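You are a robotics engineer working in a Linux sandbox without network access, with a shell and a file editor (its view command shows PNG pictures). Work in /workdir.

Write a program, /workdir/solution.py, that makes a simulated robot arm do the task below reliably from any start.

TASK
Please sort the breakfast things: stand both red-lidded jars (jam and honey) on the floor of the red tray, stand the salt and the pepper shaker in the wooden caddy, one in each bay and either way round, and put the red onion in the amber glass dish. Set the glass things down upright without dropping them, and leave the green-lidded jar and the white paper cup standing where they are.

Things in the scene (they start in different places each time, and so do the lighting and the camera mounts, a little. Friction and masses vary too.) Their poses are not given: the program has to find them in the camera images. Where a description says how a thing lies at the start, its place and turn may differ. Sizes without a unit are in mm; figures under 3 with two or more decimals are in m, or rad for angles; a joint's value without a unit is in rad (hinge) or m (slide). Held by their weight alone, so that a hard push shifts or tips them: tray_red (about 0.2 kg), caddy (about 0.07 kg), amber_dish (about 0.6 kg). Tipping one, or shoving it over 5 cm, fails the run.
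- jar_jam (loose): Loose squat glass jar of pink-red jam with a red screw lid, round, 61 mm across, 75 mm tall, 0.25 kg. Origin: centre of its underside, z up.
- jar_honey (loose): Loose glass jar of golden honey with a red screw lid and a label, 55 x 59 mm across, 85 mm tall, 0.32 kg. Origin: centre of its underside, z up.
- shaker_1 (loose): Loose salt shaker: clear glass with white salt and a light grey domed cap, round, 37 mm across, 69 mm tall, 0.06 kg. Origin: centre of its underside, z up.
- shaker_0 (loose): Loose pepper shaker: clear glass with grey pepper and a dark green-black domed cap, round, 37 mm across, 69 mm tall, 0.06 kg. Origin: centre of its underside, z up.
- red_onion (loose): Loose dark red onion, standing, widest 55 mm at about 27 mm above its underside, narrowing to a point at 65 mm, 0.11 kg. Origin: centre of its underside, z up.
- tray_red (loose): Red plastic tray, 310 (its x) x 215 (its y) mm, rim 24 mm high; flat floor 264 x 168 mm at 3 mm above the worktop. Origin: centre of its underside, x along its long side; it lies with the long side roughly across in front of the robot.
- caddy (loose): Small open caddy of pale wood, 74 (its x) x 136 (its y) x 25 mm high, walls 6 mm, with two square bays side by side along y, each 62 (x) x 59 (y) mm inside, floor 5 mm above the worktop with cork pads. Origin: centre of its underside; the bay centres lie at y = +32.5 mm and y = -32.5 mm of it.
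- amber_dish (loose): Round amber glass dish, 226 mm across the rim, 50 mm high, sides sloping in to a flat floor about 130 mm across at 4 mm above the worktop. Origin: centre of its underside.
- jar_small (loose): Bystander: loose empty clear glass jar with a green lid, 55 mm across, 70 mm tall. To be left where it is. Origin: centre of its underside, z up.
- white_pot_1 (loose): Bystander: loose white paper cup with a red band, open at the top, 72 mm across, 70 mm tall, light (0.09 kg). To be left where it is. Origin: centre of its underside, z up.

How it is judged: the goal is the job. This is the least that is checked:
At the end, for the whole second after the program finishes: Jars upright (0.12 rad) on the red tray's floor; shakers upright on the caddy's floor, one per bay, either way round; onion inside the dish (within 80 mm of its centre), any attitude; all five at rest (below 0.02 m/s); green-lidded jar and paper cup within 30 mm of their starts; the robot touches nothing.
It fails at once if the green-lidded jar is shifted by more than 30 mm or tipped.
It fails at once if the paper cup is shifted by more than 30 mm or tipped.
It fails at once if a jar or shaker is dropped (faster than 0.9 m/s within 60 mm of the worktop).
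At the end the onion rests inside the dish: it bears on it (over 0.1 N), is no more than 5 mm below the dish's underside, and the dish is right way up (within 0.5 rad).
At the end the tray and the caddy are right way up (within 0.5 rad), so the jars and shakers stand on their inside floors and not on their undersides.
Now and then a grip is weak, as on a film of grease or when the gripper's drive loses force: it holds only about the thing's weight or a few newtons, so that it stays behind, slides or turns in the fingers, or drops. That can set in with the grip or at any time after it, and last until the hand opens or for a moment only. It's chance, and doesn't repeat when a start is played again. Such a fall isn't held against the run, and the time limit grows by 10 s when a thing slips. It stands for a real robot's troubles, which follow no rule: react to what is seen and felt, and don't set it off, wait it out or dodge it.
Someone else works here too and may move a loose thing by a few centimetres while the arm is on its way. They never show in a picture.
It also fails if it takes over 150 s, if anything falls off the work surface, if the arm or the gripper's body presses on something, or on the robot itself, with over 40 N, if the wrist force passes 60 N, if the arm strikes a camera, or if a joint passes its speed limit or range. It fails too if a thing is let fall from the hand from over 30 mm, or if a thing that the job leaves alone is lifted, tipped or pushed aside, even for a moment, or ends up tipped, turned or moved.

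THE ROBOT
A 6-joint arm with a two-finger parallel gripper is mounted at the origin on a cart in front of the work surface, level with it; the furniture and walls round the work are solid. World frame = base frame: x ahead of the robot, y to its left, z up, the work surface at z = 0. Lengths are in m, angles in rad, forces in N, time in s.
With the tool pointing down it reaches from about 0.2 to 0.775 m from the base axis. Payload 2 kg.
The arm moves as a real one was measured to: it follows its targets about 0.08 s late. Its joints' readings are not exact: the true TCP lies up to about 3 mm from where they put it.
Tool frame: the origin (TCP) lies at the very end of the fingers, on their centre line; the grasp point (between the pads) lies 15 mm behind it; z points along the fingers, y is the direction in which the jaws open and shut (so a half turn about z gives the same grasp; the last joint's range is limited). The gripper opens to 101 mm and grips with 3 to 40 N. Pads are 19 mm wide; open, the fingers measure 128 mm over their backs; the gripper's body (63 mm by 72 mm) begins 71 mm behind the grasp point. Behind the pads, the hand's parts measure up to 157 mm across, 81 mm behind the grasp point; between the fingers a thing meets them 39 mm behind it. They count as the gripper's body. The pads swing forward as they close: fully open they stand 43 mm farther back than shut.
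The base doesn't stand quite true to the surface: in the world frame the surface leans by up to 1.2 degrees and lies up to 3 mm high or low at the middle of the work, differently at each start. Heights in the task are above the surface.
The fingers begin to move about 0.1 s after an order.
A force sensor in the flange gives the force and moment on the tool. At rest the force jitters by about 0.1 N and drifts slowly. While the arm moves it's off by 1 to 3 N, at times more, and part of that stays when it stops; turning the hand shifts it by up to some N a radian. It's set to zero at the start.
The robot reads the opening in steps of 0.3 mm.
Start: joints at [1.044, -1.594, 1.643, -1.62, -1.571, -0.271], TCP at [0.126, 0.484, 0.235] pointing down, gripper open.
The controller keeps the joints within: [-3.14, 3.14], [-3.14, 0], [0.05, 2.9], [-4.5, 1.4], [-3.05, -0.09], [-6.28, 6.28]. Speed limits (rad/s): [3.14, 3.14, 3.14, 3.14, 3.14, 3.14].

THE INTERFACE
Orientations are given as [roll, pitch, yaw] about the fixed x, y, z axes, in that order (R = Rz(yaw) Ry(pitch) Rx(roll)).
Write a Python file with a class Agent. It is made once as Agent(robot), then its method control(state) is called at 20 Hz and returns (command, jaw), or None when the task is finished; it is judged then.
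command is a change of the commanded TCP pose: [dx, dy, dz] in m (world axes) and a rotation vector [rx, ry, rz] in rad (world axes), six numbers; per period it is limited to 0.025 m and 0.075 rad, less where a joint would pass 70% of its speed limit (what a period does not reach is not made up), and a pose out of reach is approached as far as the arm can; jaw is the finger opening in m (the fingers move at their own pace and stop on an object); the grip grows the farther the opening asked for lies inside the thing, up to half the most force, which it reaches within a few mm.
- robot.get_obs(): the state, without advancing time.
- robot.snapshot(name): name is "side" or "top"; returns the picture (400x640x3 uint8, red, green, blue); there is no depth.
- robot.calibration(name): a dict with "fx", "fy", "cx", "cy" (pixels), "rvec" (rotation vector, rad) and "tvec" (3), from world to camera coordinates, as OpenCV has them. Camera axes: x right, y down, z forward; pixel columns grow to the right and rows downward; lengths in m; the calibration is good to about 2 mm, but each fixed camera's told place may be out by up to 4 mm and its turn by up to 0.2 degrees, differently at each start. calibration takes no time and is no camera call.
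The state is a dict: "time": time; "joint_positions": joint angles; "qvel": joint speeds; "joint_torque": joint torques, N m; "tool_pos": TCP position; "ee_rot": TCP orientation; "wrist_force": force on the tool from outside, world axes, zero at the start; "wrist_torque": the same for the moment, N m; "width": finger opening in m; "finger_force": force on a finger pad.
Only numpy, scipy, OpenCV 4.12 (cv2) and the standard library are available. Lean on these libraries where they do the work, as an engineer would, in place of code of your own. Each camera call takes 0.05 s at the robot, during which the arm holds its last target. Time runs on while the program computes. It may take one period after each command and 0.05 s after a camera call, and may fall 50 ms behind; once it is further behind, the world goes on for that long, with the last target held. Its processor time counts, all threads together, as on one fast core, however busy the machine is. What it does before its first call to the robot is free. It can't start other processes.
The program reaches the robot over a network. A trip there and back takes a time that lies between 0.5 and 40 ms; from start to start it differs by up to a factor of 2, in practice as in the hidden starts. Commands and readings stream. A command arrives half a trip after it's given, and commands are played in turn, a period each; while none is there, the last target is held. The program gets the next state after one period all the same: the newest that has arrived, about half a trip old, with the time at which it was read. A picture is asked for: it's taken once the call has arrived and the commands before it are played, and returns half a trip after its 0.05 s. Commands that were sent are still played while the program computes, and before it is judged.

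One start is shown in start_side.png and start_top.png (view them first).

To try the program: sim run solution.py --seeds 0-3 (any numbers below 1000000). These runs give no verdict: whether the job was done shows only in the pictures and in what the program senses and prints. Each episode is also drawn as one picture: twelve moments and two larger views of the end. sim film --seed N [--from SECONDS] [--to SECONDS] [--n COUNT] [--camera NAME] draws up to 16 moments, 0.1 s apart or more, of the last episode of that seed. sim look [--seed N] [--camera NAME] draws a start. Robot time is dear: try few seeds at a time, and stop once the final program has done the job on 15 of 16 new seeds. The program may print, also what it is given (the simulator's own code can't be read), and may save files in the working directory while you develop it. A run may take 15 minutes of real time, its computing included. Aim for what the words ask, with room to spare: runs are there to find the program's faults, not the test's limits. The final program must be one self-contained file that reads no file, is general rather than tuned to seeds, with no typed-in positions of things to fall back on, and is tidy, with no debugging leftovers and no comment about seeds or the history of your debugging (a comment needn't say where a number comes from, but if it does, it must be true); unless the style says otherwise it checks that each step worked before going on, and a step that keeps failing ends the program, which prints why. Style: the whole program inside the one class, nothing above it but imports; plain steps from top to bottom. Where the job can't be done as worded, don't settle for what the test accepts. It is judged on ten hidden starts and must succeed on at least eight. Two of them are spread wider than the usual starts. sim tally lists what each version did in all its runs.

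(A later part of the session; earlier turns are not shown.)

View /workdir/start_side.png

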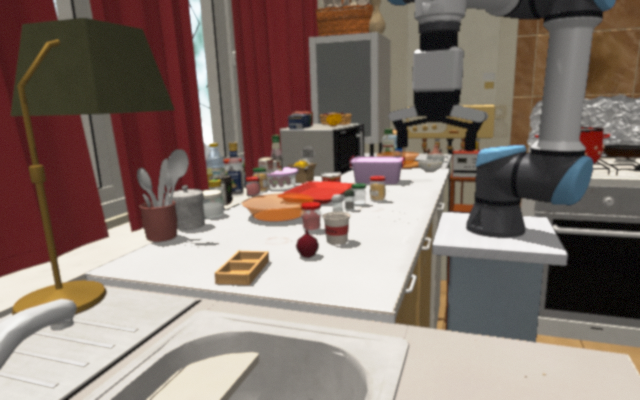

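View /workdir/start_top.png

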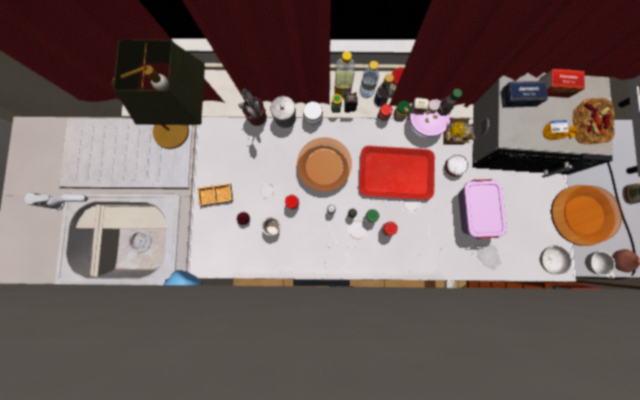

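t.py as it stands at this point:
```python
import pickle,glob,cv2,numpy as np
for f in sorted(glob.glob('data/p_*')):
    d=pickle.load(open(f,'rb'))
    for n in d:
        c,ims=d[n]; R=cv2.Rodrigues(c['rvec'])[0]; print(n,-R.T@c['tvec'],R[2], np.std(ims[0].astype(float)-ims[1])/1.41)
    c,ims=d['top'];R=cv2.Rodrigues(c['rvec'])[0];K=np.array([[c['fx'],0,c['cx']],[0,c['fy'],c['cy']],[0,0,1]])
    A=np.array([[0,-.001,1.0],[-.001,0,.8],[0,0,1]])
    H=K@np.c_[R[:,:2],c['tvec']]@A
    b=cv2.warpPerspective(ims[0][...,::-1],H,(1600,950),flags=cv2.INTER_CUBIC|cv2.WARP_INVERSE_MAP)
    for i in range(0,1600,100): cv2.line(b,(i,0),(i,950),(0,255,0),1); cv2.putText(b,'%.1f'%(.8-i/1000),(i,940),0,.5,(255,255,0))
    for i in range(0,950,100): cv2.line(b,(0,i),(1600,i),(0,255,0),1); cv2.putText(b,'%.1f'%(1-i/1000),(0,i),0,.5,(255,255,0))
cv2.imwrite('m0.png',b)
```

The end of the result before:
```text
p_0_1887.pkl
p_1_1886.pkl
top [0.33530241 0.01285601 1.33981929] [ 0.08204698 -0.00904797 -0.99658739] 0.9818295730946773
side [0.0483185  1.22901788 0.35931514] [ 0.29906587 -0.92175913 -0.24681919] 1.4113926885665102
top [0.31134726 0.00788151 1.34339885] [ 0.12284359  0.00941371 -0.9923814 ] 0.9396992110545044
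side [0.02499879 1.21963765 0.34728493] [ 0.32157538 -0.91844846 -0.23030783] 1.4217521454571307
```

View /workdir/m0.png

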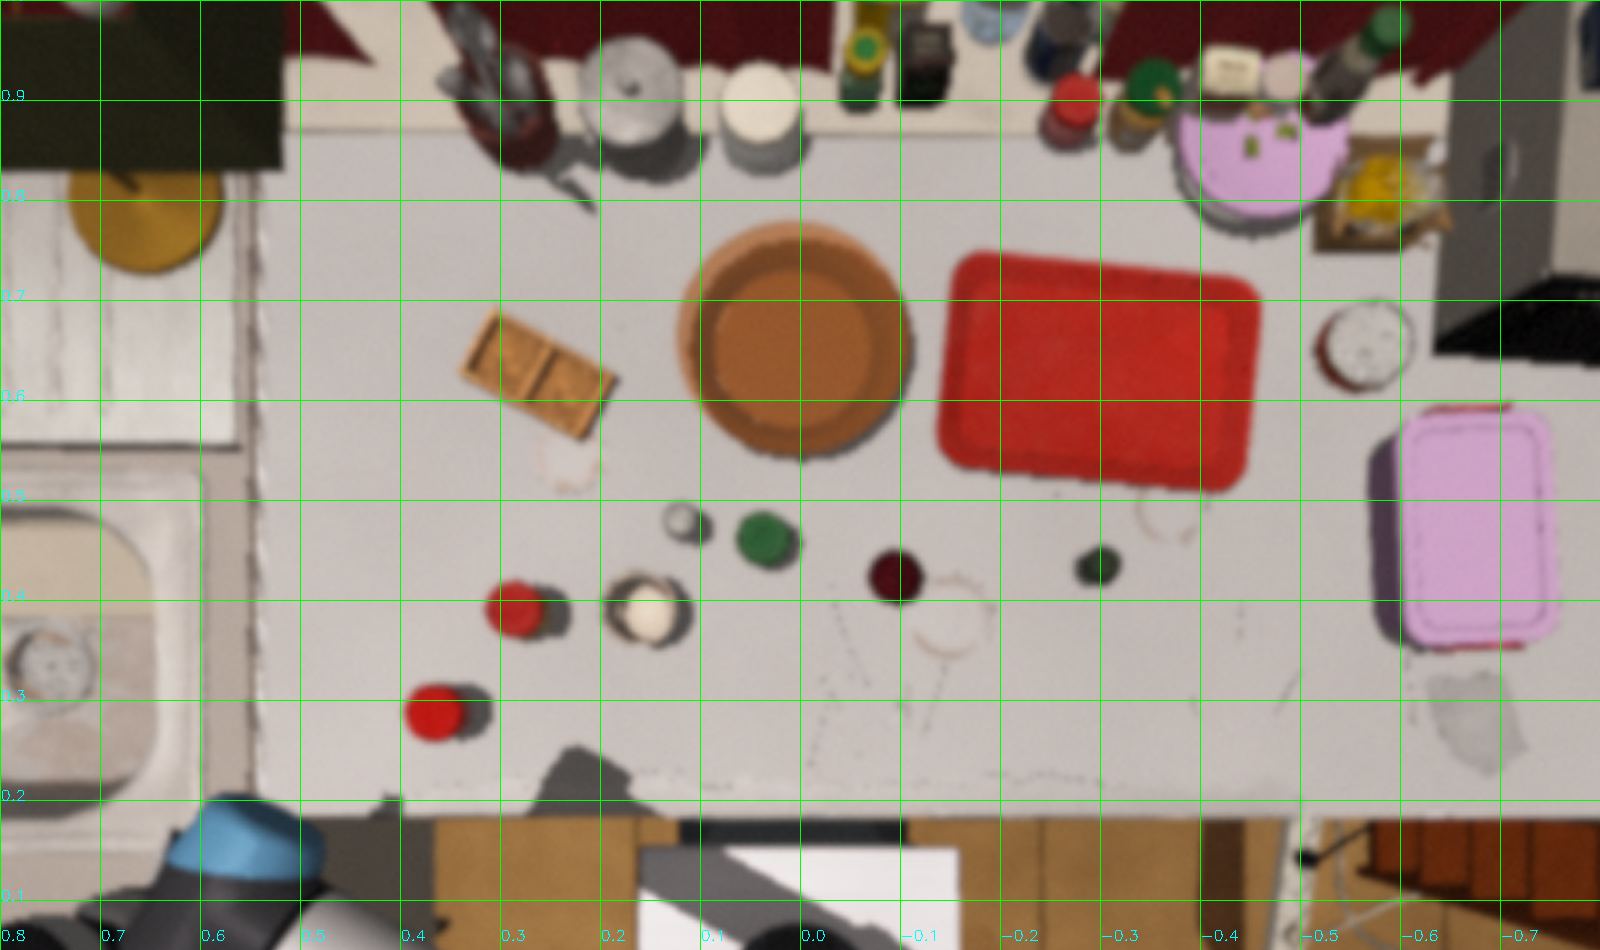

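```bash
cd /workdir; cat > exp1.py <<'E'
import numpy as np, pickle
from scipy.spatial.transform import Rotation as Ro
class Agent:
    def __init__(s,robot):
        s.r=robot; s.st=robot.get_obs(); s.p=s.st['tool_pos'].copy(); s.R=Ro.from_euler('xyz',s.st['ee_rot']); s.jaw=.1; s.log=[]; s.pics=[]; s.tag=''
        s.g=s.run()
    def control(s,st):
        s.st=st; s.log.append((s.tag,s.p.copy(),s.jaw,st))
        c=next(s.g,None)
        if c is None:
            pickle.dump((s.log,s.pics,{n:s.r.calibration(n) for n in('top','side')}),open('/workdir/data/exp1.pkl','wb')); return None
        return c,s.jaw
    def wait(s,n):
        for _ in range(n): yield np.zeros(6)
    def go(s,p,yaw=None,v=.35):
        p=np.array(p,float); d=p-s.p
        R=s.R if yaw is None else Ro.from_euler('xyz',[np.pi,0,yaw]); w=(R*s.R.inv()).as_rotvec()
        n=int(max(np.linalg.norm(d)/v,np.linalg.norm(w)/1.2,.2)*1.57/.05)+1
        for k in np.diff(.5-.5*np.cos(np.linspace(0,np.pi,n+1))):
            s.p=s.p+d*k; yield np.r_[d*k,w*k]
        s.R=R; yield from s.wait(5)
    def pic(s,t): s.pics.append((t,s.st,s.r.snapshot('top'),s.r.snapshot('side')))
    def touch(s,v):
        f0=s.st['wrist_force'][2]
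        while s.st['wrist_force'][2]-f0<3 and s.p[2]>-.07:
            s.p[2]-=v*.05; yield np.array([0,0,-v*.05,0,0,0])
        print('touch',s.jaw,s.st['width'],s.st['tool_pos'],s.p,s.st['wrist_force'])
        yield from s.wait(5)
        print('  after',s.st['tool_pos'],s.st['wrist_force'])
    def run(s):
        s.pic('start'); s.jaw=0
        yield from s.go([.3,.2,.2],np.pi/2); yield from s.go([.33,-.25,.15]); s.pic('a')
        yield from s.go([.33,-.25,.015])
        s.tag='touch'
        yield from s.touch(.008); s.pic('closed'); z=s.st['tool_pos'][2]
        for w,b in((.037,0),(.06,.004),(.08,.012),(.1,.025)):
            yield from s.go([.33,-.25,s.p[2]+.006]); s.jaw=w; yield from s.wait(14)
            yield from s.touch(.008); s.pic('w%g'%w)
        s.tag='hover'
        yield from s.go([.33,-.25,.15]); s.jaw=.085
        yield from s.go([.42,-.09,.11]); s.pic('over onion')
        yield from s.go([.34,-.07,.11]); s.pic('near onion')
        yield from s.go([.30,-.2,.12]); s.pic('near pepper')
        yield from s.go([.43,-.28,.11]); s.pic('over pepper')
        yield from s.go([.29,.345,.12],0); s.pic('over jam')
        s.tag='jam'
        yield from s.go([.29,.345,.035],v=.1); s.jaw=.03; yield from s.wait(20); s.pic('jam'); print(s.st)
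        yield from s.go([.29,.345,.1],v=.1); print(s.st)
        yield from s.go([.29,.1,.1],v=.25); s.pic('carry'); yield from s.go([.29,.345,.1],v=.25)
        yield from s.go([.29,.345,.042],v=.1); yield from s.touch(.008); s.jaw=.085; yield from s.wait(12)
        yield from s.go([.29,.345,.15]); yield from s.go([.13,.45,.2]); s.pic('end')
E
sim run exp1.py --seeds 0; cat > t.py <<'E'
import pickle,numpy as np,cv2
log,pics,cal=pickle.load(open('data/exp1.pkl','rb'))
np.set_printoptions(precision=4,suppress=True,linewidth=200)
ims=[p[2][60:330,140:560,::-1] for p in pics if p[0] in('a','over onion','near onion','near pepper','over pepper','over jam','jam','carry','end')]
cv2.imwrite('m0.png',cv2.resize(np.vstack([np.hstack(ims[i*3:i*3+3]) for i in range(3)]),None,fx=1.3,fy=1.3))
ims=[cv2.resize(p[3][130:290,280:460,::-1],None,fx=3,fy=3,interpolation=cv2.INTER_CUBIC) for p in pics if p[0] in('closed','w0.037','w0.06','w0.1','jam','carry')]
cv2.imwrite('m1.png',np.vstack([np.hstack(ims[i*3:i*3+3]) for i in range(2)]))
for t,p,j,s in log:
    if t=='jam' or (t=='touch' and s['wrist_force'][2]>1.5): print(t,'%.2f'%s['time'],'%.4f %.4f'%(p[2],s['tool_pos'][2]),j,s['width'],'%.1f'%s['finger_force'],s['wrist_force'].round(1))
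E
python3 t.py
```

View /workdir/m0.png

View /workdir/m1.png

```text
seed 0: ran (44.89 s)
  peaks (forces smoothed over 0.04 s; joint_speed as a share of its limit): {'wrist_N': 32.96, 'joint_speed': 0.57}
  printed:
    touch 0 0.0 [ 0.33001304 -0.25001768  0.00049119] [ 3.3e-01 -2.5e-01 -2.0e-04] [-3.83238719  3.86167813 11.92508633]
      after [ 0.33011274 -0.25007023  0.00041335] [-8.42463264  9.53692921 25.53692271]
    touch 0.037 0.03692 [ 0.33001272 -0.25002437 -0.00390257] [ 0.33   -0.25   -0.0046] [-3.72785112  3.46457167 11.4189301 ]
      after [ 0.33007399 -0.25007718 -0.00401183] [-7.72542302  9.11731433 25.61400559]
    touch 0.06 0.060208000000000005 [ 0.33001851 -0.25003046 -0.01066276] [ 0.33   -0.25   -0.0114] [-4.32202255  4.71978135 14.50751728]
      after [ 0.33007979 -0.25009043 -0.01077884] [-8.4091186   9.90601389 27.31754759]
    touch 0.08 0.080088 [ 0.33004034 -0.25005194 -0.02058213] [ 0.33   -0.25   -0.0214] [-4.3322728   5.99260586 18.60630685]
      after [ 0.33010174 -0.25011083 -0.02072775] [-7.88661675 10.91844069 30.54196551]
    touch 0.1 0.099968 [ 0.32999969 -0.24999662 -0.04073459] [ 0.33   -0.25   -0.0414] [-2.14441778  1.12013531  3.96187925]
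      after [ 0.33002803 -0.2500772  -0.04101642] [-5.54161173  7.5354239  19.14605593]
    {'time': 33.4333, 'joint_positions': array([ 0.569928, -1.558164,  2.151816, -2.165148, -1.570824,  0.569916]), 'qvel': array([-4.89089895e-04,  8.27442032e-04, -6.06013080e-05, -2.54266529e-04,
           -2.66791855e-04,  8.35547986e-04]), 'joint_torque': array([ -0.21074382, -17.99618189, -17.50015129,  -2.26554693,
             0.04301235,  -0.03872963]), 'tool_pos': array([0.29018445, 0.34511494, 0.03525751]), 'ee_rot': array([-3.14123844e+00, -6.04018643e-04,  1.18833420e-05]), 'wrist_force': array([ 3.75939143, -5.89247363,  5.41358888]), 'wrist_torque': array([-0.38133674,  0.12828119, -0.05562309]), 'finger_force': 18.87857281274762, 'width': 0.05481200000000001}
    {'time': 34.85, 'joint_positions': array([ 0.569916, -1.642272,  2.04474 , -1.972728, -1.5708  ,  0.569916]), 'qvel': array([ 0.00050685,  0.00085648,  0.00013481, -0.00040202,  0.0010193 ,
            0.00071864]), 'joint_torque': array([ -0.09540423, -19.18019082, -21.9287894 ,  -2.6824475 ,
             0.02723076,  -0.06375439]), 'tool_pos': array([0.28986086, 0.34491094, 0.09982165]), 'ee_rot': array([ 3.14130018e+00,  4.49576436e-04, -6.47596607e-08]), 'wrist_force': array([ 5.00146407, -4.91906474, -2.58259978]), 'wrist_torque': array([-0.16214557, -0.16631148, -0.06003191]), 'finger_force': 21.438742969899067, 'width': 0.05481200000000001}
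    touch 0.03 0.05481200000000001 [0.28986155 0.34491613 0.03532457] [0.29   0.345  0.0348] [ 3.41751735 -6.04527985  4.21052378]
      after [0.29026964 0.3451723  0.03522695] [ 2.25666623 -6.16346954  9.08384633]
seed 0 drawn, picture: /workdir/pics/film_3_0.png
1 run
touch 7.14 -0.0002 0.0005 0 0.0 5.6 [-3.8  3.9 11.9]
touch 7.19 -0.0002 0.0004 0 0.0 12.7 [-7.8  9.3 26. ]
touch 7.24 -0.0002 0.0004 0 0.0 13.2 [-8.4 10.1 26.8]
touch 7.29 -0.0002 0.0004 0 0.0 12.8 [-8.6 10.1 25.9]
touch 7.34 -0.0002 0.0004 0 0.0 12.6 [-8.4  9.5 25.6]
touch 7.39 -0.0002 0.0004 0 0.0 12.5 [-8.4  9.5 25.5]
touch 7.56 0.0001 0.0004 0 0.0 11.9 [-8.   9.1 24.2]
touch 7.61 0.0009 0.0005 0 0.0 6.7 [-5.7  5.8 13.6]
touch 10.11 -0.0046 -0.0039 0.037 0.03692 5.3 [-3.7  3.5 11.4]
touch 10.16 -0.0046 -0.0040 0.037 0.037204 12.5 [-7.2  9.1 25.7]
touch 10.21 -0.0046 -0.0040 0.037 0.037204 13.1 [-7.9  9.7 26.8]
touch 10.26 -0.0046 -0.0040 0.037 0.037204 12.7 [-8.1  9.6 26.2]
touch 10.31 -0.0046 -0.0040 0.037 0.037204 12.5 [-7.8  9.1 25.5]
touch 10.36 -0.0046 -0.0040 0.037 0.037204 12.4 [-7.7  9.1 25.6]
touch 10.53 -0.0043 -0.0040 0.037 0.037204 11.8 [-7.5  8.8 24.2]
touch 10.57 -0.0035 -0.0039 0.037 0.037204 6.3 [-4.8  5.  13.2]
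touch 13.38 -0.0114 -0.0107 0.06 0.060208000000000005 7.1 [-4.3  4.7 14.5]
touch 13.43 -0.0114 -0.0108 0.06 0.060208000000000005 13.5 [-7.9  9.7 27.6]
touch 13.47 -0.0114 -0.0108 0.06 0.060208000000000005 14.3 [-8.9 10.3 29. ]
touch 13.53 -0.0114 -0.0108 0.06 0.060208000000000005 13.6 [-8.3 10.  27.9]
touch 13.57 -0.0114 -0.0108 0.06 0.060208000000000005 13.5 [-8.3  9.9 27.4]
touch 13.62 -0.0114 -0.0108 0.06 0.060208000000000005 13.4 [-8.4  9.9 27.3]
touch 13.80 -0.0111 -0.0108 0.06 0.060208000000000005 12.8 [-8.2  9.4 26.1]
touch 13.85 -0.0103 -0.0107 0.06 0.060208000000000005 7.1 [-5.1  5.9 14.7]
touch 17.05 -0.0214 -0.0206 0.08 0.080088 9.0 [-4.3  6.  18.6]
touch 17.10 -0.0214 -0.0207 0.08 0.080088 14.8 [-7.1 10.9 30.4]
touch 17.15 -0.0214 -0.0207 0.08 0.080372 15.6 [-8.2 11.3 31.9]
touch 17.20 -0.0214 -0.0207 0.08 0.080372 15.3 [-7.8 11.1 31.3]
touch 17.25 -0.0214 -0.0207 0.08 0.080372 15.0 [-8.2 11.4 30.7]
touch 17.30 -0.0214 -0.0207 0.08 0.080372 14.9 [-7.9 10.9 30.5]
touch 17.48 -0.0211 -0.0207 0.08 0.080372 14.3 [-7.5 11.  29.1]
touch 17.52 -0.0203 -0.0206 0.08 0.080372 8.5 [-4.7  7.  17.4]
touch 21.98 -0.0414 -0.0407 0.1 0.099968 1.8 [-2.1  1.1  4. ]
touch 22.02 -0.0414 -0.0410 0.1 0.099968 8.6 [-4.5  6.6 17.8]
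touch 22.07 -0.0414 -0.0410 0.1 0.099968 9.9 [-5.6  7.7 20.4]
touch 22.12 -0.0414 -0.0410 0.1 0.099968 9.7 [-5.7  7.6 20.1]
touch 22.18 -0.0414 -0.0410 0.1 0.099968 9.5 [-5.7  7.5 19.6]
touch 22.23 -0.0414 -0.0410 0.1 0.099968 9.4 [-5.5  7.5 19.1]
jam 30.88 0.1197 0.1200 0.085 0.084916 0.0 [ 4.8 -5.7  0.4]
jam 30.93 0.1189 0.1198 0.085 0.084916 0.0 [ 4.8 -5.6  0.4]
jam 30.98 0.1174 0.1193 0.085 0.084916 0.0 [ 4.9 -5.7  0.6]
jam 31.03 0.1155 0.1183 0.085 0.084916 0.0 [ 4.7 -5.8  0.2]
jam 31.08 0.1130 0.1167 0.085 0.084916 0.0 [ 4.7 -5.5  0.7]
jam 31.13 0.1101 0.1146 0.085 0.084916 0.0 [ 5.1 -5.6  0.9]
jam 31.18 0.1067 0.1120 0.085 0.084916 0.0 [ 4.8 -5.2  0.6]
jam 31.23 0.1029 0.1088 0.085 0.084916 0.0 [ 5.4 -4.7  0.2]
jam 31.28 0.0988 0.1053 0.085 0.084916 0.0 [ 5.1 -4.3  0.1]
jam 31.33 0.0943 0.1015 0.085 0.084916 0.0 [ 4.6 -5.3  1.4]
jam 31.38 0.0897 0.0973 0.085 0.084916 0.0 [ 4.7 -4.8  0.1]
jam 31.43 0.0849 0.0928 0.085 0.084916 0.0 [ 4.5 -6.   1.1]
jam 31.48 0.0800 0.0881 0.085 0.084916 0.0 [ 4.3 -5.3  1.3]
jam 31.53 0.0750 0.0833 0.085 0.084916 0.0 [ 5.1 -4.9  1.3]
jam 31.58 0.0701 0.0783 0.085 0.084916 0.0 [ 4.3 -5.2  0.2]
jam 31.63 0.0653 0.0734 0.085 0.084916 0.0 [ 4.7 -4.5  0.9]
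jam 31.68 0.0607 0.0685 0.085 0.084916 0.0 [ 5.  -4.7  0.2]
jam 31.73 0.0563 0.0638 0.085 0.084916 0.0 [ 4.9 -4.7  1.2]
jam 31.78 0.0521 0.0592 0.085 0.084916 0.0 [ 5.5 -4.8  0.3]
jam 31.83 0.0483 0.0549 0.085 0.084916 0.0 [ 5.4 -4.3  0.1]
jam 31.88 0.0449 0.0509 0.085 0.084916 0.0 [ 4.6 -5.  -0.1]
jam 31.93 0.0420 0.0473 0.085 0.084916 0.0 [ 4.4 -5.4 -0.2]
jam 31.98 0.0395 0.0440 0.085 0.084916 0.0 [ 4.7 -5.   0.1]
jam 32.03 0.0376 0.0413 0.085 0.084916 0.0 [ 4.7 -4.9  0.6]
jam 32.08 0.0361 0.0390 0.085 0.084916 0.0 [ 4.9 -5.1  0.2]
jam 32.13 0.0353 0.0373 0.085 0.084916 0.0 [ 4.7 -5.1  0.5]
jam 32.18 0.0350 0.0360 0.085 0.084916 0.0 [ 4.9 -5.4  0.4]
jam 32.23 0.0350 0.0353 0.085 0.084916 0.0 [ 4.6 -5.  -0. ]
jam 32.28 0.0350 0.0350 0.085 0.084916 0.0 [ 4.9 -5.1  0.4]
jam 32.33 0.0350 0.0350 0.085 0.084916 0.0 [ 4.6 -5.   0.5]
jam 32.38 0.0350 0.0350 0.085 0.084916 0.0 [ 4.6 -5.   0.2]
jam 32.43 0.0350 0.0350 0.085 0.084916 0.0 [ 4.7 -5.1  0.3]
jam 32.48 0.0350 0.0350 0.03 0.084916 0.0 [ 4.5 -4.9  0.4]
jam 32.53 0.0350 0.0350 0.03 0.084916 0.0 [ 4.8 -5.1  0.2]
jam 32.58 0.0350 0.0350 0.03 0.08094000000000001 0.0 [ 4.9 -4.8  0.1]
jam 32.63 0.0350 0.0350 0.03 0.07469200000000001 0.0 [ 4.9 -5.2 -0. ]
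jam 32.68 0.0350 0.0350 0.03 0.068444 0.0 [ 4.6 -5.3  0.3]
jam 32.73 0.0350 0.0350 0.03 0.061912 0.0 [ 4.6 -5.3  0.2]
jam 32.78 0.0350 0.0350 0.03 0.055664000000000005 2.6 [ 5.  -6.9  2.1]
jam 32.83 0.0350 0.0353 0.03 0.05481200000000001 18.9 [ 3.1 -6.   5.3]
jam 32.88 0.0350 0.0353 0.03 0.05481200000000001 18.9 [ 3.6 -5.8  5.3]
jam 32.93 0.0350 0.0353 0.03 0.05481200000000001 18.9 [ 3.5 -5.9  5.4]
jam 32.98 0.0350 0.0353 0.03 0.05481200000000001 18.9 [ 3.4 -5.7  5.3]
jam 33.03 0.0350 0.0353 0.03 0.05481200000000001 18.9 [ 3.4 -5.9  5.2]
jam 33.08 0.0350 0.0353 0.03 0.05481200000000001 18.9 [ 3.6 -5.9  5.2]
jam 33.13 0.0350 0.0353 0.03 0.05481200000000001 18.9 [ 3.7 -5.7  5.1]
jam 33.18 0.0350 0.0353 0.03 0.05481200000000001 18.9 [ 3.5 -5.6  5.3]
jam 33.23 0.0350 0.0353 0.03 0.05481200000000001 18.9 [ 3.6 -5.8  5.5]
jam 33.28 0.0350 0.0353 0.03 0.05481200000000001 18.9 [ 3.3 -5.8  5.2]
jam 33.33 0.0350 0.0353 0.03 0.05481200000000001 18.9 [ 3.3 -5.7  5.1]
jam 33.38 0.0350 0.0353 0.03 0.05481200000000001 18.9 [ 3.6 -5.6  5. ]
jam 33.43 0.0350 0.0353 0.03 0.05481200000000001 18.9 [ 3.8 -5.9  5.4]
jam 33.60 0.0354 0.0353 0.03 0.05481200000000001 19.0 [ 4.  -5.8  4.6]
jam 33.65 0.0364 0.0354 0.03 0.05481200000000001 20.9 [ 5.1 -4.7 -0.8]
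jam 33.70 0.0382 0.0358 0.03 0.05481200000000001 21.4 [ 4.8 -5.  -2.5]
jam 33.75 0.0406 0.0370 0.03 0.05481200000000001 21.4 [ 5.  -5.3 -3.4]
jam 33.80 0.0437 0.0389 0.03 0.05481200000000001 21.4 [ 5.6 -5.5 -2.6]
jam 33.85 0.0472 0.0415 0.03 0.05481200000000001 21.4 [ 5.3 -6.  -2.6]
jam 33.90 0.0513 0.0447 0.03 0.05481200000000001 21.4 [ 5.3 -5.9 -2.6]
jam 33.95 0.0556 0.0484 0.03 0.05481200000000001 21.4 [ 4.7 -5.5 -2.7]
jam 34.00 0.0603 0.0525 0.03 0.05481200000000001 21.4 [ 5.3 -5.7 -2.3]
jam 34.05 0.0651 0.0570 0.03 0.05481200000000001 21.4 [ 5.1 -5.1 -2.9]
jam 34.10 0.0699 0.0617 0.03 0.05481200000000001 21.4 [ 4.8 -5.4 -2.3]
jam 34.15 0.0747 0.0665 0.03 0.05481200000000001 21.4 [ 5.6 -5.3 -2.6]
jam 34.20 0.0794 0.0713 0.03 0.05481200000000001 21.4 [ 4.9 -5.5 -3.5]
jam 34.25 0.0838 0.0760 0.03 0.05481200000000001 21.4 [ 4.6 -5.9 -2.5]
jam 34.30 0.0878 0.0806 0.03 0.05481200000000001 21.4 [ 4.6 -5.1 -3.1]
jam 34.35 0.0913 0.0848 0.03 0.05481200000000001 21.4 [ 5.8 -5.5 -2.6]
jam 34.40 0.0944 0.0887 0.03 0.05481200000000001 21.4 [ 4.7 -5.4 -2.9]
jam 34.45 0.0968 0.0921 0.03 0.05481200000000001 21.4 [ 4.2 -5.4 -2.5]
jam 34.50 0.0986 0.0949 0.03 0.05481200000000001 21.4 [ 5.  -5.1 -1.9]
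jam 34.55 0.0996 0.0971 0.03 0.05481200000000001 21.4 [ 4.2 -5.1 -1.8]
jam 34.60 0.1000 0.0986 0.03 0.05481200000000001 21.4 [ 4.8 -5.3 -2.3]
jam 34.65 0.1000 0.0995 0.03 0.05481200000000001 21.4 [ 5. -5. -2.]
jam 34.70 0.1000 0.0998 0.03 0.05481200000000001 21.4 [ 4.8 -4.8 -2.2]
jam 34.75 0.1000 0.0998 0.03 0.05481200000000001 21.4 [ 5.  -4.8 -2.4]
jam 34.80 0.1000 0.0998 0.03 0.05481200000000001 21.4 [ 4.7 -4.8 -2.6]
jam 34.85 0.1000 0.0998 0.03 0.05481200000000001 21.4 [ 5.  -4.9 -2.6]
jam 34.90 0.1000 0.0998 0.03 0.05481200000000001 21.4 [ 4.6 -4.9 -2.4]
jam 34.95 0.1000 0.0998 0.03 0.05481200000000001 21.4 [ 5.  -4.6 -2.6]
jam 35.00 0.1000 0.0998 0.03 0.05481200000000001 21.4 [ 4.7 -4.2 -3.1]
jam 35.05 0.1000 0.0998 0.03 0.05481200000000001 21.4 [ 5.  -4.3 -3. ]
jam 35.10 0.1000 0.0998 0.03 0.05481200000000001 21.4 [ 5.7 -4.3 -2.2]
jam 35.15 0.1000 0.0998 0.03 0.05481200000000001 21.4 [ 5.2 -5.3 -2.8]
jam 35.20 0.1000 0.0998 0.03 0.05481200000000001 21.4 [ 4.4 -3.7 -2.4]
jam 35.25 0.1000 0.0998 0.03 0.05481200000000001 21.4 [ 4.2 -5.  -1.5]
jam 35.30 0.1000 0.0998 0.03 0.05481200000000001 21.4 [ 3.2 -4.4 -0.9]
jam 35.35 0.1000 0.0998 0.03 0.05481200000000001 21.4 [ 5.2 -4.6 -1.2]
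jam 35.40 0.1000 0.0999 0.03 0.05481200000000001 21.4 [ 4.4 -4.4 -3. ]
jam 35.45 0.1000 0.0999 0.03 0.05481200000000001 21.4 [ 4.2 -5.  -2.2]
jam 35.50 0.1000 0.0999 0.03 0.05481200000000001 21.4 [ 4.3 -5.  -1.4]
jam 35.55 0.1000 0.0999 0.03 0.05481200000000001 21.4 [ 5.2 -5.3 -1.9]
jam 35.60 0.1000 0.0999 0.03 0.05481200000000001 21.4 [ 4.6 -4.4 -2.9]
jam 35.65 0.1000 0.0999 0.03 0.05481200000000001 21.4 [ 5.  -4.8 -2.9]
jam 35.70 0.1000 0.0999 0.03 0.05481200000000001 21.4 [ 4.  -4.9 -2.8]
jam 35.75 0.1000 0.0999 0.03 0.05481200000000001 21.4 [ 4.9 -4.5 -3. ]
jam 35.80 0.1000 0.0999 0.03 0.05481200000000001 21.4 [ 5.3 -4.6 -3. ]
jam 35.85 0.1000 0.0999 0.03 0.05481200000000001 21.4 [ 4.3 -3.8 -2.7]
jam 35.90 0.1000 0.0999 0.03 0.05481200000000001 21.4 [ 5.  -5.4 -1.6]
jam 35.95 0.1000 0.0999 0.03 0.05481200000000001 21.4 [ 5.1 -4.  -2. ]
jam 36.00 0.1000 0.0999 0.03 0.05481200000000001 21.4 [ 4.9 -5.3 -1.7]
jam 36.05 0.1000 0.0999 0.03 0.05481200000000001 21.4 [ 5.  -4.9 -1.9]
jam 36.10 0.1000 0.0999 0.03 0.05481200000000001 21.4 [ 4.9 -5.6 -2.3]
jam 36.15 0.1000 0.0999 0.03 0.05481200000000001 21.4 [ 4.  -5.4 -2.5]
jam 36.20 0.1000 0.0999 0.03 0.05481200000000001 21.4 [ 4.  -5.8 -2.7]
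jam 36.25 0.1000 0.0999 0.03 0.05481200000000001 21.4 [ 4.3 -5.5 -2.7]
jam 36.30 0.1000 0.0999 0.03 0.05481200000000001 21.4 [ 4.8 -5.7 -2.7]
jam 36.35 0.1000 0.0999 0.03 0.05481200000000001 21.4 [ 3.7 -6.6 -2.5]
jam 36.40 0.1000 0.0999 0.03 0.05481200000000001 21.4 [ 4.8 -5.1 -3. ]
jam 36.45 0.1000 0.0999 0.03 0.05481200000000001 21.4 [ 4.5 -5.5 -2.7]
jam 36.50 0.1000 0.0999 0.03 0.05481200000000001 21.4 [ 4.8 -4.7 -2.6]
jam 36.55 0.1000 0.0999 0.03 0.05481200000000001 21.4 [ 4.9 -4.5 -2.5]
jam 36.60 0.1000 0.0999 0.03 0.05481200000000001 21.4 [ 4.8 -4.5 -2.4]
jam 36.65 0.1000 0.0999 0.03 0.05481200000000001 21.4 [ 4.7 -4.6 -2.6]
jam 36.83 0.1000 0.0998 0.03 0.05481200000000001 21.4 [ 4.8 -4.5 -2.3]
jam 36.88 0.1000 0.0998 0.03 0.05481200000000001 21.4 [ 4.4 -5.5 -2.5]
jam 36.92 0.1000 0.0998 0.03 0.05481200000000001 21.4 [ 5.  -5.3 -2.8]
jam 36.98 0.1000 0.0999 0.03 0.05481200000000001 21.4 [ 4.9 -5.9 -2.2]
jam 37.02 0.1000 0.0999 0.03 0.05481200000000001 21.4 [ 5.4 -6.2 -2.8]
jam 37.08 0.1000 0.0999 0.03 0.05481200000000001 21.4 [ 4.5 -6.8 -1.7]
jam 37.12 0.1000 0.0999 0.03 0.05481200000000001 21.4 [ 4.6 -7.  -1.8]
jam 37.17 0.1000 0.0999 0.03 0.05481200000000001 21.4 [ 4.7 -7.  -2.3]
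jam 37.23 0.1000 0.0999 0.03 0.05481200000000001 21.4 [ 5.  -7.1 -2.1]
jam 37.27 0.1000 0.0999 0.03 0.05481200000000001 21.4 [ 4.8 -6.5 -2.1]
jam 37.33 0.1000 0.0999 0.03 0.05481200000000001 21.4 [ 5.8 -6.  -2.3]
jam 37.38 0.1000 0.0999 0.03 0.05481200000000001 21.4 [ 5.6 -5.9 -1.7]
jam 37.42 0.1000 0.0999 0.03 0.05481200000000001 21.4 [ 5.3 -6.2 -2.6]
jam 37.48 0.1000 0.0999 0.03 0.05481200000000001 21.4 [ 4.2 -6.5 -3.5]
jam 37.52 0.1000 0.0999 0.03 0.05481200000000001 21.4 [ 4.5 -6.8 -3.4]
jam 37.58 0.1000 0.1000 0.03 0.05481200000000001 21.4 [ 4.9 -6.5 -2.7]
jam 37.62 0.1000 0.1000 0.03 0.05481200000000001 21.4 [ 3.7 -6.2 -3.3]
jam 37.67 0.1000 0.1000 0.03 0.05481200000000001 21.4 [ 4.6 -6.4 -2.4]
jam 37.73 0.1000 0.1000 0.03 0.05481200000000001 21.4 [ 5.1 -6.1 -1.9]
jam 37.77 0.1000 0.0999 0.03 0.05481200000000001 21.4 [ 4.1 -5.6 -2.7]
jam 37.83 0.1000 0.0999 0.03 0.05481200000000001 21.4 [ 4.3 -4.9 -2.5]
jam 37.88 0.1000 0.0999 0.03 0.05481200000000001 21.4 [ 4.6 -4.9 -1.8]
jam 37.92 0.1000 0.0999 0.03 0.05481200000000001 21.4 [ 5.1 -5.9 -2.5]
jam 37.98 0.1000 0.0999 0.03 0.05481200000000001 21.4 [ 5.6 -5.6 -2.3]
jam 38.02 0.1000 0.0999 0.03 0.05481200000000001 21.4 [ 3.9 -4.3 -1.9]
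jam 38.08 0.1000 0.0998 0.03 0.05481200000000001 21.4 [ 4.7 -4.8 -1.8]
jam 38.12 0.1000 0.0998 0.03 0.05481200000000001 21.4 [ 4.4 -5.9 -1.6]
jam 38.17 0.1000 0.0998 0.03 0.05481200000000001 21.4 [ 4.4 -5.3 -1.5]
jam 38.23 0.1000 0.0998 0.03 0.05481200000000001 21.4 [ 4.2 -5.2 -2.2]
jam 38.27 0.1000 0.0998 0.03 0.05481200000000001 21.4 [ 5.  -4.  -3.2]
jam 38.33 0.1000 0.0998 0.03 0.05481200000000001 21.4 [ 5.6 -4.5 -2. ]
jam 38.38 0.1000 0.0998 0.03 0.05481200000000001 21.4 [ 4.8 -5.5 -2.2]
jam 38.42 0.1000 0.0998 0.03 0.05481200000000001 21.4 [ 4.9 -5.4 -2. ]
jam 38.48 0.1000 0.0998 0.03 0.05481200000000001 21.4 [ 5.  -5.7 -2.3]
jam 38.52 0.1000 0.0998 0.03 0.05481200000000001 21.4 [ 5.  -5.6 -2.3]
jam 38.58 0.1000 0.0998 0.03 0.05481200000000001 21.4 [ 5.  -5.7 -2.3]
jam 38.62 0.0996 0.0998 0.03 0.05481200000000001 21.4 [ 4.8 -6.  -2.5]
jam 38.67 0.0984 0.0996 0.03 0.05481200000000001 21.4 [ 4.9 -5.2 -2.2]
jam 38.73 0.0965 0.0989 0.03 0.05481200000000001 21.4 [ 5.1 -5.3 -1.9]
jam 38.77 0.0939 0.0975 0.03 0.05481200000000001 21.4 [ 5.1 -5.6 -1.8]
jam 38.83 0.0906 0.0953 0.03 0.05481200000000001 21.4 [ 4.7 -4.9 -1.8]
jam 38.88 0.0869 0.0925 0.03 0.05481200000000001 21.4 [ 4.6 -5.  -1.4]
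jam 38.92 0.0826 0.0891 0.03 0.05481200000000001 21.4 [ 5.3 -5.  -1.7]
jam 38.98 0.0781 0.0852 0.03 0.05481200000000001 21.4 [ 5.  -4.8 -1.7]
jam 39.02 0.0734 0.0809 0.03 0.05481200000000001 21.4 [ 5.2 -5.3 -2.3]
jam 39.08 0.0686 0.0764 0.03 0.05481200000000001 21.4 [ 4.6 -4.2 -2. ]
jam 39.12 0.0639 0.0716 0.03 0.05481200000000001 21.4 [ 4.5 -4.9 -2.4]
jam 39.17 0.0594 0.0669 0.03 0.05481200000000001 21.4 [ 3.9 -4.8 -2.4]
jam 39.23 0.0551 0.0622 0.03 0.05481200000000001 21.4 [ 3.6 -4.4 -2.8]
jam 39.27 0.0514 0.0578 0.03 0.05481200000000001 21.4 [ 4.9 -5.2 -2.6]
jam 39.33 0.0481 0.0538 0.03 0.05481200000000001 21.4 [ 4.3 -4.4 -2.8]
jam 39.38 0.0455 0.0502 0.03 0.05481200000000001 21.4 [ 4.7 -4.8 -1.9]
jam 39.42 0.0436 0.0472 0.03 0.05481200000000001 21.4 [ 4.4 -5.8 -2.1]
jam 39.48 0.0424 0.0448 0.03 0.05481200000000001 21.4 [ 4.  -4.7 -2.3]
jam 39.52 0.0420 0.0432 0.03 0.05481200000000001 21.4 [ 4.7 -4.8 -2.5]
jam 39.58 0.0420 0.0422 0.03 0.05481200000000001 21.4 [ 5.1 -4.6 -2.8]
jam 39.62 0.0420 0.0419 0.03 0.05481200000000001 21.4 [ 5.1 -4.6 -2. ]
jam 39.67 0.0420 0.0418 0.03 0.05481200000000001 21.4 [ 4.8 -4.7 -1.7]
jam 39.73 0.0420 0.0418 0.03 0.05481200000000001 21.4 [ 4.9 -4.8 -1.9]
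jam 39.77 0.0420 0.0418 0.03 0.05481200000000001 21.4 [ 4.7 -4.8 -1.5]
jam 39.83 0.0416 0.0418 0.03 0.05481200000000001 21.4 [ 4.9 -5.  -1.7]
jam 39.88 0.0412 0.0416 0.03 0.05481200000000001 21.4 [ 4.8 -4.7 -1.8]
jam 39.92 0.0408 0.0413 0.03 0.05481200000000001 21.4 [ 4.9 -4.8 -1.7]
jam 39.98 0.0404 0.0409 0.03 0.05481200000000001 21.4 [ 4.8 -5.  -2.3]
jam 40.02 0.0400 0.0405 0.03 0.05481200000000001 21.4 [ 4.7 -4.9 -2.5]
jam 40.08 0.0396 0.0401 0.03 0.05481200000000001 21.4 [ 4.2 -5.  -2.3]
jam 40.12 0.0392 0.0397 0.03 0.05481200000000001 21.4 [ 4.4 -5.  -2.4]
jam 40.17 0.0388 0.0393 0.03 0.05481200000000001 21.4 [ 4.9 -4.8 -1.8]
jam 40.23 0.0384 0.0389 0.03 0.05481200000000001 21.4 [ 4.6 -5.1 -2.2]
jam 40.27 0.0380 0.0385 0.03 0.05481200000000001 21.4 [ 4.9 -5.2 -1.9]
jam 40.33 0.0376 0.0381 0.03 0.05481200000000001 21.4 [ 4.8 -5.2 -2.3]
jam 40.38 0.0372 0.0377 0.03 0.05481200000000001 21.4 [ 4.7 -5.1 -2. ]
jam 40.42 0.0368 0.0373 0.03 0.05481200000000001 21.4 [ 4.5 -4.8 -1.9]
jam 40.48 0.0364 0.0369 0.03 0.05481200000000001 21.4 [ 4.7 -5.  -2. ]
jam 40.52 0.0360 0.0365 0.03 0.05481200000000001 21.4 [ 4.8 -4.9 -1.8]
jam 40.58 0.0356 0.0361 0.03 0.05481200000000001 21.4 [ 5.1 -4.6 -1.8]
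jam 40.62 0.0352 0.0357 0.03 0.05481200000000001 21.4 [ 5.  -4.6 -2.2]
jam 40.67 0.0348 0.0353 0.03 0.05481200000000001 21.4 [ 3.4 -6.   4.2]
jam 40.73 0.0348 0.0352 0.03 0.05481200000000001 21.2 [ 2.7 -6.3  9.3]
jam 40.77 0.0348 0.0352 0.03 0.05481200000000001 21.2 [ 2.5 -6.3 10. ]
jam 40.83 0.0348 0.0352 0.03 0.05481200000000001 21.2 [ 2.5 -6.2  9.2]
jam 40.88 0.0348 0.0352 0.03 0.05481200000000001 21.2 [ 2.2 -6.1  9.6]
jam 40.92 0.0348 0.0352 0.03 0.05481200000000001 21.2 [ 2.3 -6.2  9.1]
jam 40.98 0.0348 0.0352 0.085 0.05481200000000001 21.2 [ 2.5 -6.2  9.1]
jam 41.02 0.0348 0.0352 0.085 0.05481200000000001 21.2 [ 2.4 -6.   9.2]
jam 41.08 0.0348 0.0350 0.085 0.05878800000000001 0.0 [ 4.3 -4.9  0.5]
jam 41.12 0.0348 0.0349 0.085 0.06503600000000001 0.0 [ 4.4 -4.8  0.7]
jam 41.17 0.0348 0.0348 0.085 0.071568 0.0 [ 4.7 -4.8  0.8]
jam 41.23 0.0348 0.0348 0.085 0.07781600000000001 0.0 [ 4.8 -4.9  0.7]
jam 41.27 0.0348 0.0348 0.085 0.08378000000000001 0.0 [ 4.7 -4.9  0.7]
jam 41.33 0.0348 0.0348 0.085 0.084916 0.0 [ 4.9 -4.9  0.5]
jam 41.38 0.0348 0.0348 0.085 0.084916 0.0 [ 4.6 -4.9  0.3]
jam 41.42 0.0348 0.0348 0.085 0.084916 0.0 [ 5.  -4.8  0.3]
jam 41.48 0.0348 0.0348 0.085 0.084916 0.0 [ 4.9 -4.8  0.4]
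jam 41.52 0.0348 0.0348 0.085 0.084916 0.0 [ 4.8 -5.   0.2]
jam 41.58 0.0371 0.0349 0.085 0.084916 0.0 [ 4.7 -5.1 -0.6]
jam 41.62 0.0439 0.0360 0.085 0.084916 0.0 [ 5.  -5.2 -1.9]
jam 41.67 0.0547 0.0401 0.085 0.084916 0.0 [ 4.4 -5.7 -2.3]
jam 41.73 0.0685 0.0481 0.085 0.084916 0.0 [ 4.8 -6.  -2.8]
jam 41.77 0.0842 0.0596 0.085 0.084916 0.0 [ 4.1 -5.6 -1.8]
jam 41.83 0.1006 0.0738 0.085 0.084916 0.0 [ 3.1 -5.9 -1.6]
jam 41.88 0.1163 0.0895 0.085 0.084916 0.0 [ 4.4 -5.5  0.1]
jam 41.92 0.1301 0.1055 0.085 0.084916 0.0 [ 5.2 -6.8  1. ]
jam 41.98 0.1409 0.1204 0.085 0.084916 0.0 [ 4.8 -5.7 -0.2]
jam 42.02 0.1477 0.1331 0.085 0.084916 0.0 [ 4.8 -5.2  0.7]
jam 42.08 0.1500 0.1424 0.085 0.084916 0.0 [ 5.5 -4.6  2.1]
jam 42.12 0.1500 0.1478 0.085 0.084916 0.0 [ 4.8 -5.6  1.5]
jam 42.17 0.1500 0.1498 0.085 0.084916 0.0 [ 5.3 -5.5  0.2]
jam 42.23 0.1500 0.1501 0.085 0.084916 0.0 [ 5.2 -5.  -0.4]
jam 42.27 0.1500 0.1501 0.085 0.084916 0.0 [ 4.9 -5.4 -0.5]
jam 42.33 0.1500 0.1501 0.085 0.084916 0.0 [ 5.  -5.5 -0.3]
jam 42.38 0.1504 0.1500 0.085 0.084916 0.0 [ 5.3 -5.7 -0.3]
jam 42.42 0.1515 0.1502 0.085 0.084916 0.0 [ 5.8 -6.  -0.5]
jam 42.48 0.1533 0.1509 0.085 0.084916 0.0 [ 6.3 -6.7 -0.2]
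jam 42.52 0.1558 0.1522 0.085 0.084916 0.0 [ 5.9 -6.9 -0.7]
jam 42.58 0.1589 0.1542 0.085 0.084916 0.0 [ 5.4 -6.4 -0.6]
jam 42.62 0.1625 0.1569 0.085 0.084916 0.0 [ 6.2 -6.3  0.1]
jam 42.67 0.1664 0.1601 0.085 0.084916 0.0 [ 6.8 -6.6  0.3]
jam 42.73 0.1707 0.1638 0.085 0.084916 0.0 [ 5.9 -6.4  0.4]
jam 42.77 0.1750 0.1679 0.085 0.084916 0.0 [ 6.6 -5.9 -1. ]
jam 42.83 0.1793 0.1721 0.085 0.084916 0.0 [ 7.  -5.2 -0.8]
jam 42.88 0.1836 0.1764 0.085 0.084916 0.0 [ 5.5 -4.3 -0.2]
jam 42.92 0.1875 0.1807 0.085 0.084916 0.0 [ 4.3 -5.6 -0.8]
jam 42.98 0.1911 0.1848 0.085 0.084916 0.0 [ 4.5 -4.1  0. ]
jam 43.02 0.1942 0.1887 0.085 0.084916 0.0 [ 4.6 -4.6  0.6]
jam 43.08 0.1967 0.1921 0.085 0.084916 0.0 [ 4.9 -4.8  0.7]
jam 43.12 0.1985 0.1949 0.085 0.084916 0.0 [ 3.6 -3.4 -0.2]
jam 43.17 0.1996 0.1972 0.085 0.084916 0.0 [ 4.7 -3.9  0.2]
jam 43.23 0.2000 0.1988 0.085 0.084916 0.0 [ 3.7 -4.9  1.2]
jam 43.27 0.2000 0.1997 0.085 0.084916 0.0 [ 4.4 -5.3  0.8]
jam 43.33 0.2000 0.2000 0.085 0.084916 0.0 [ 4.9 -5.1 -0. ]
jam 43.38 0.2000 0.2000 0.085 0.084916 0.0 [ 4.9 -5.1 -0.4]
jam 43.42 0.2000 0.2000 0.085 0.084916 0.0 [ 5.  -5.1 -0.4]
jam 43.48 0.2000 0.2000 0.085 0.084916 0.0 [ 4.9 -5.  -0.1]
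```

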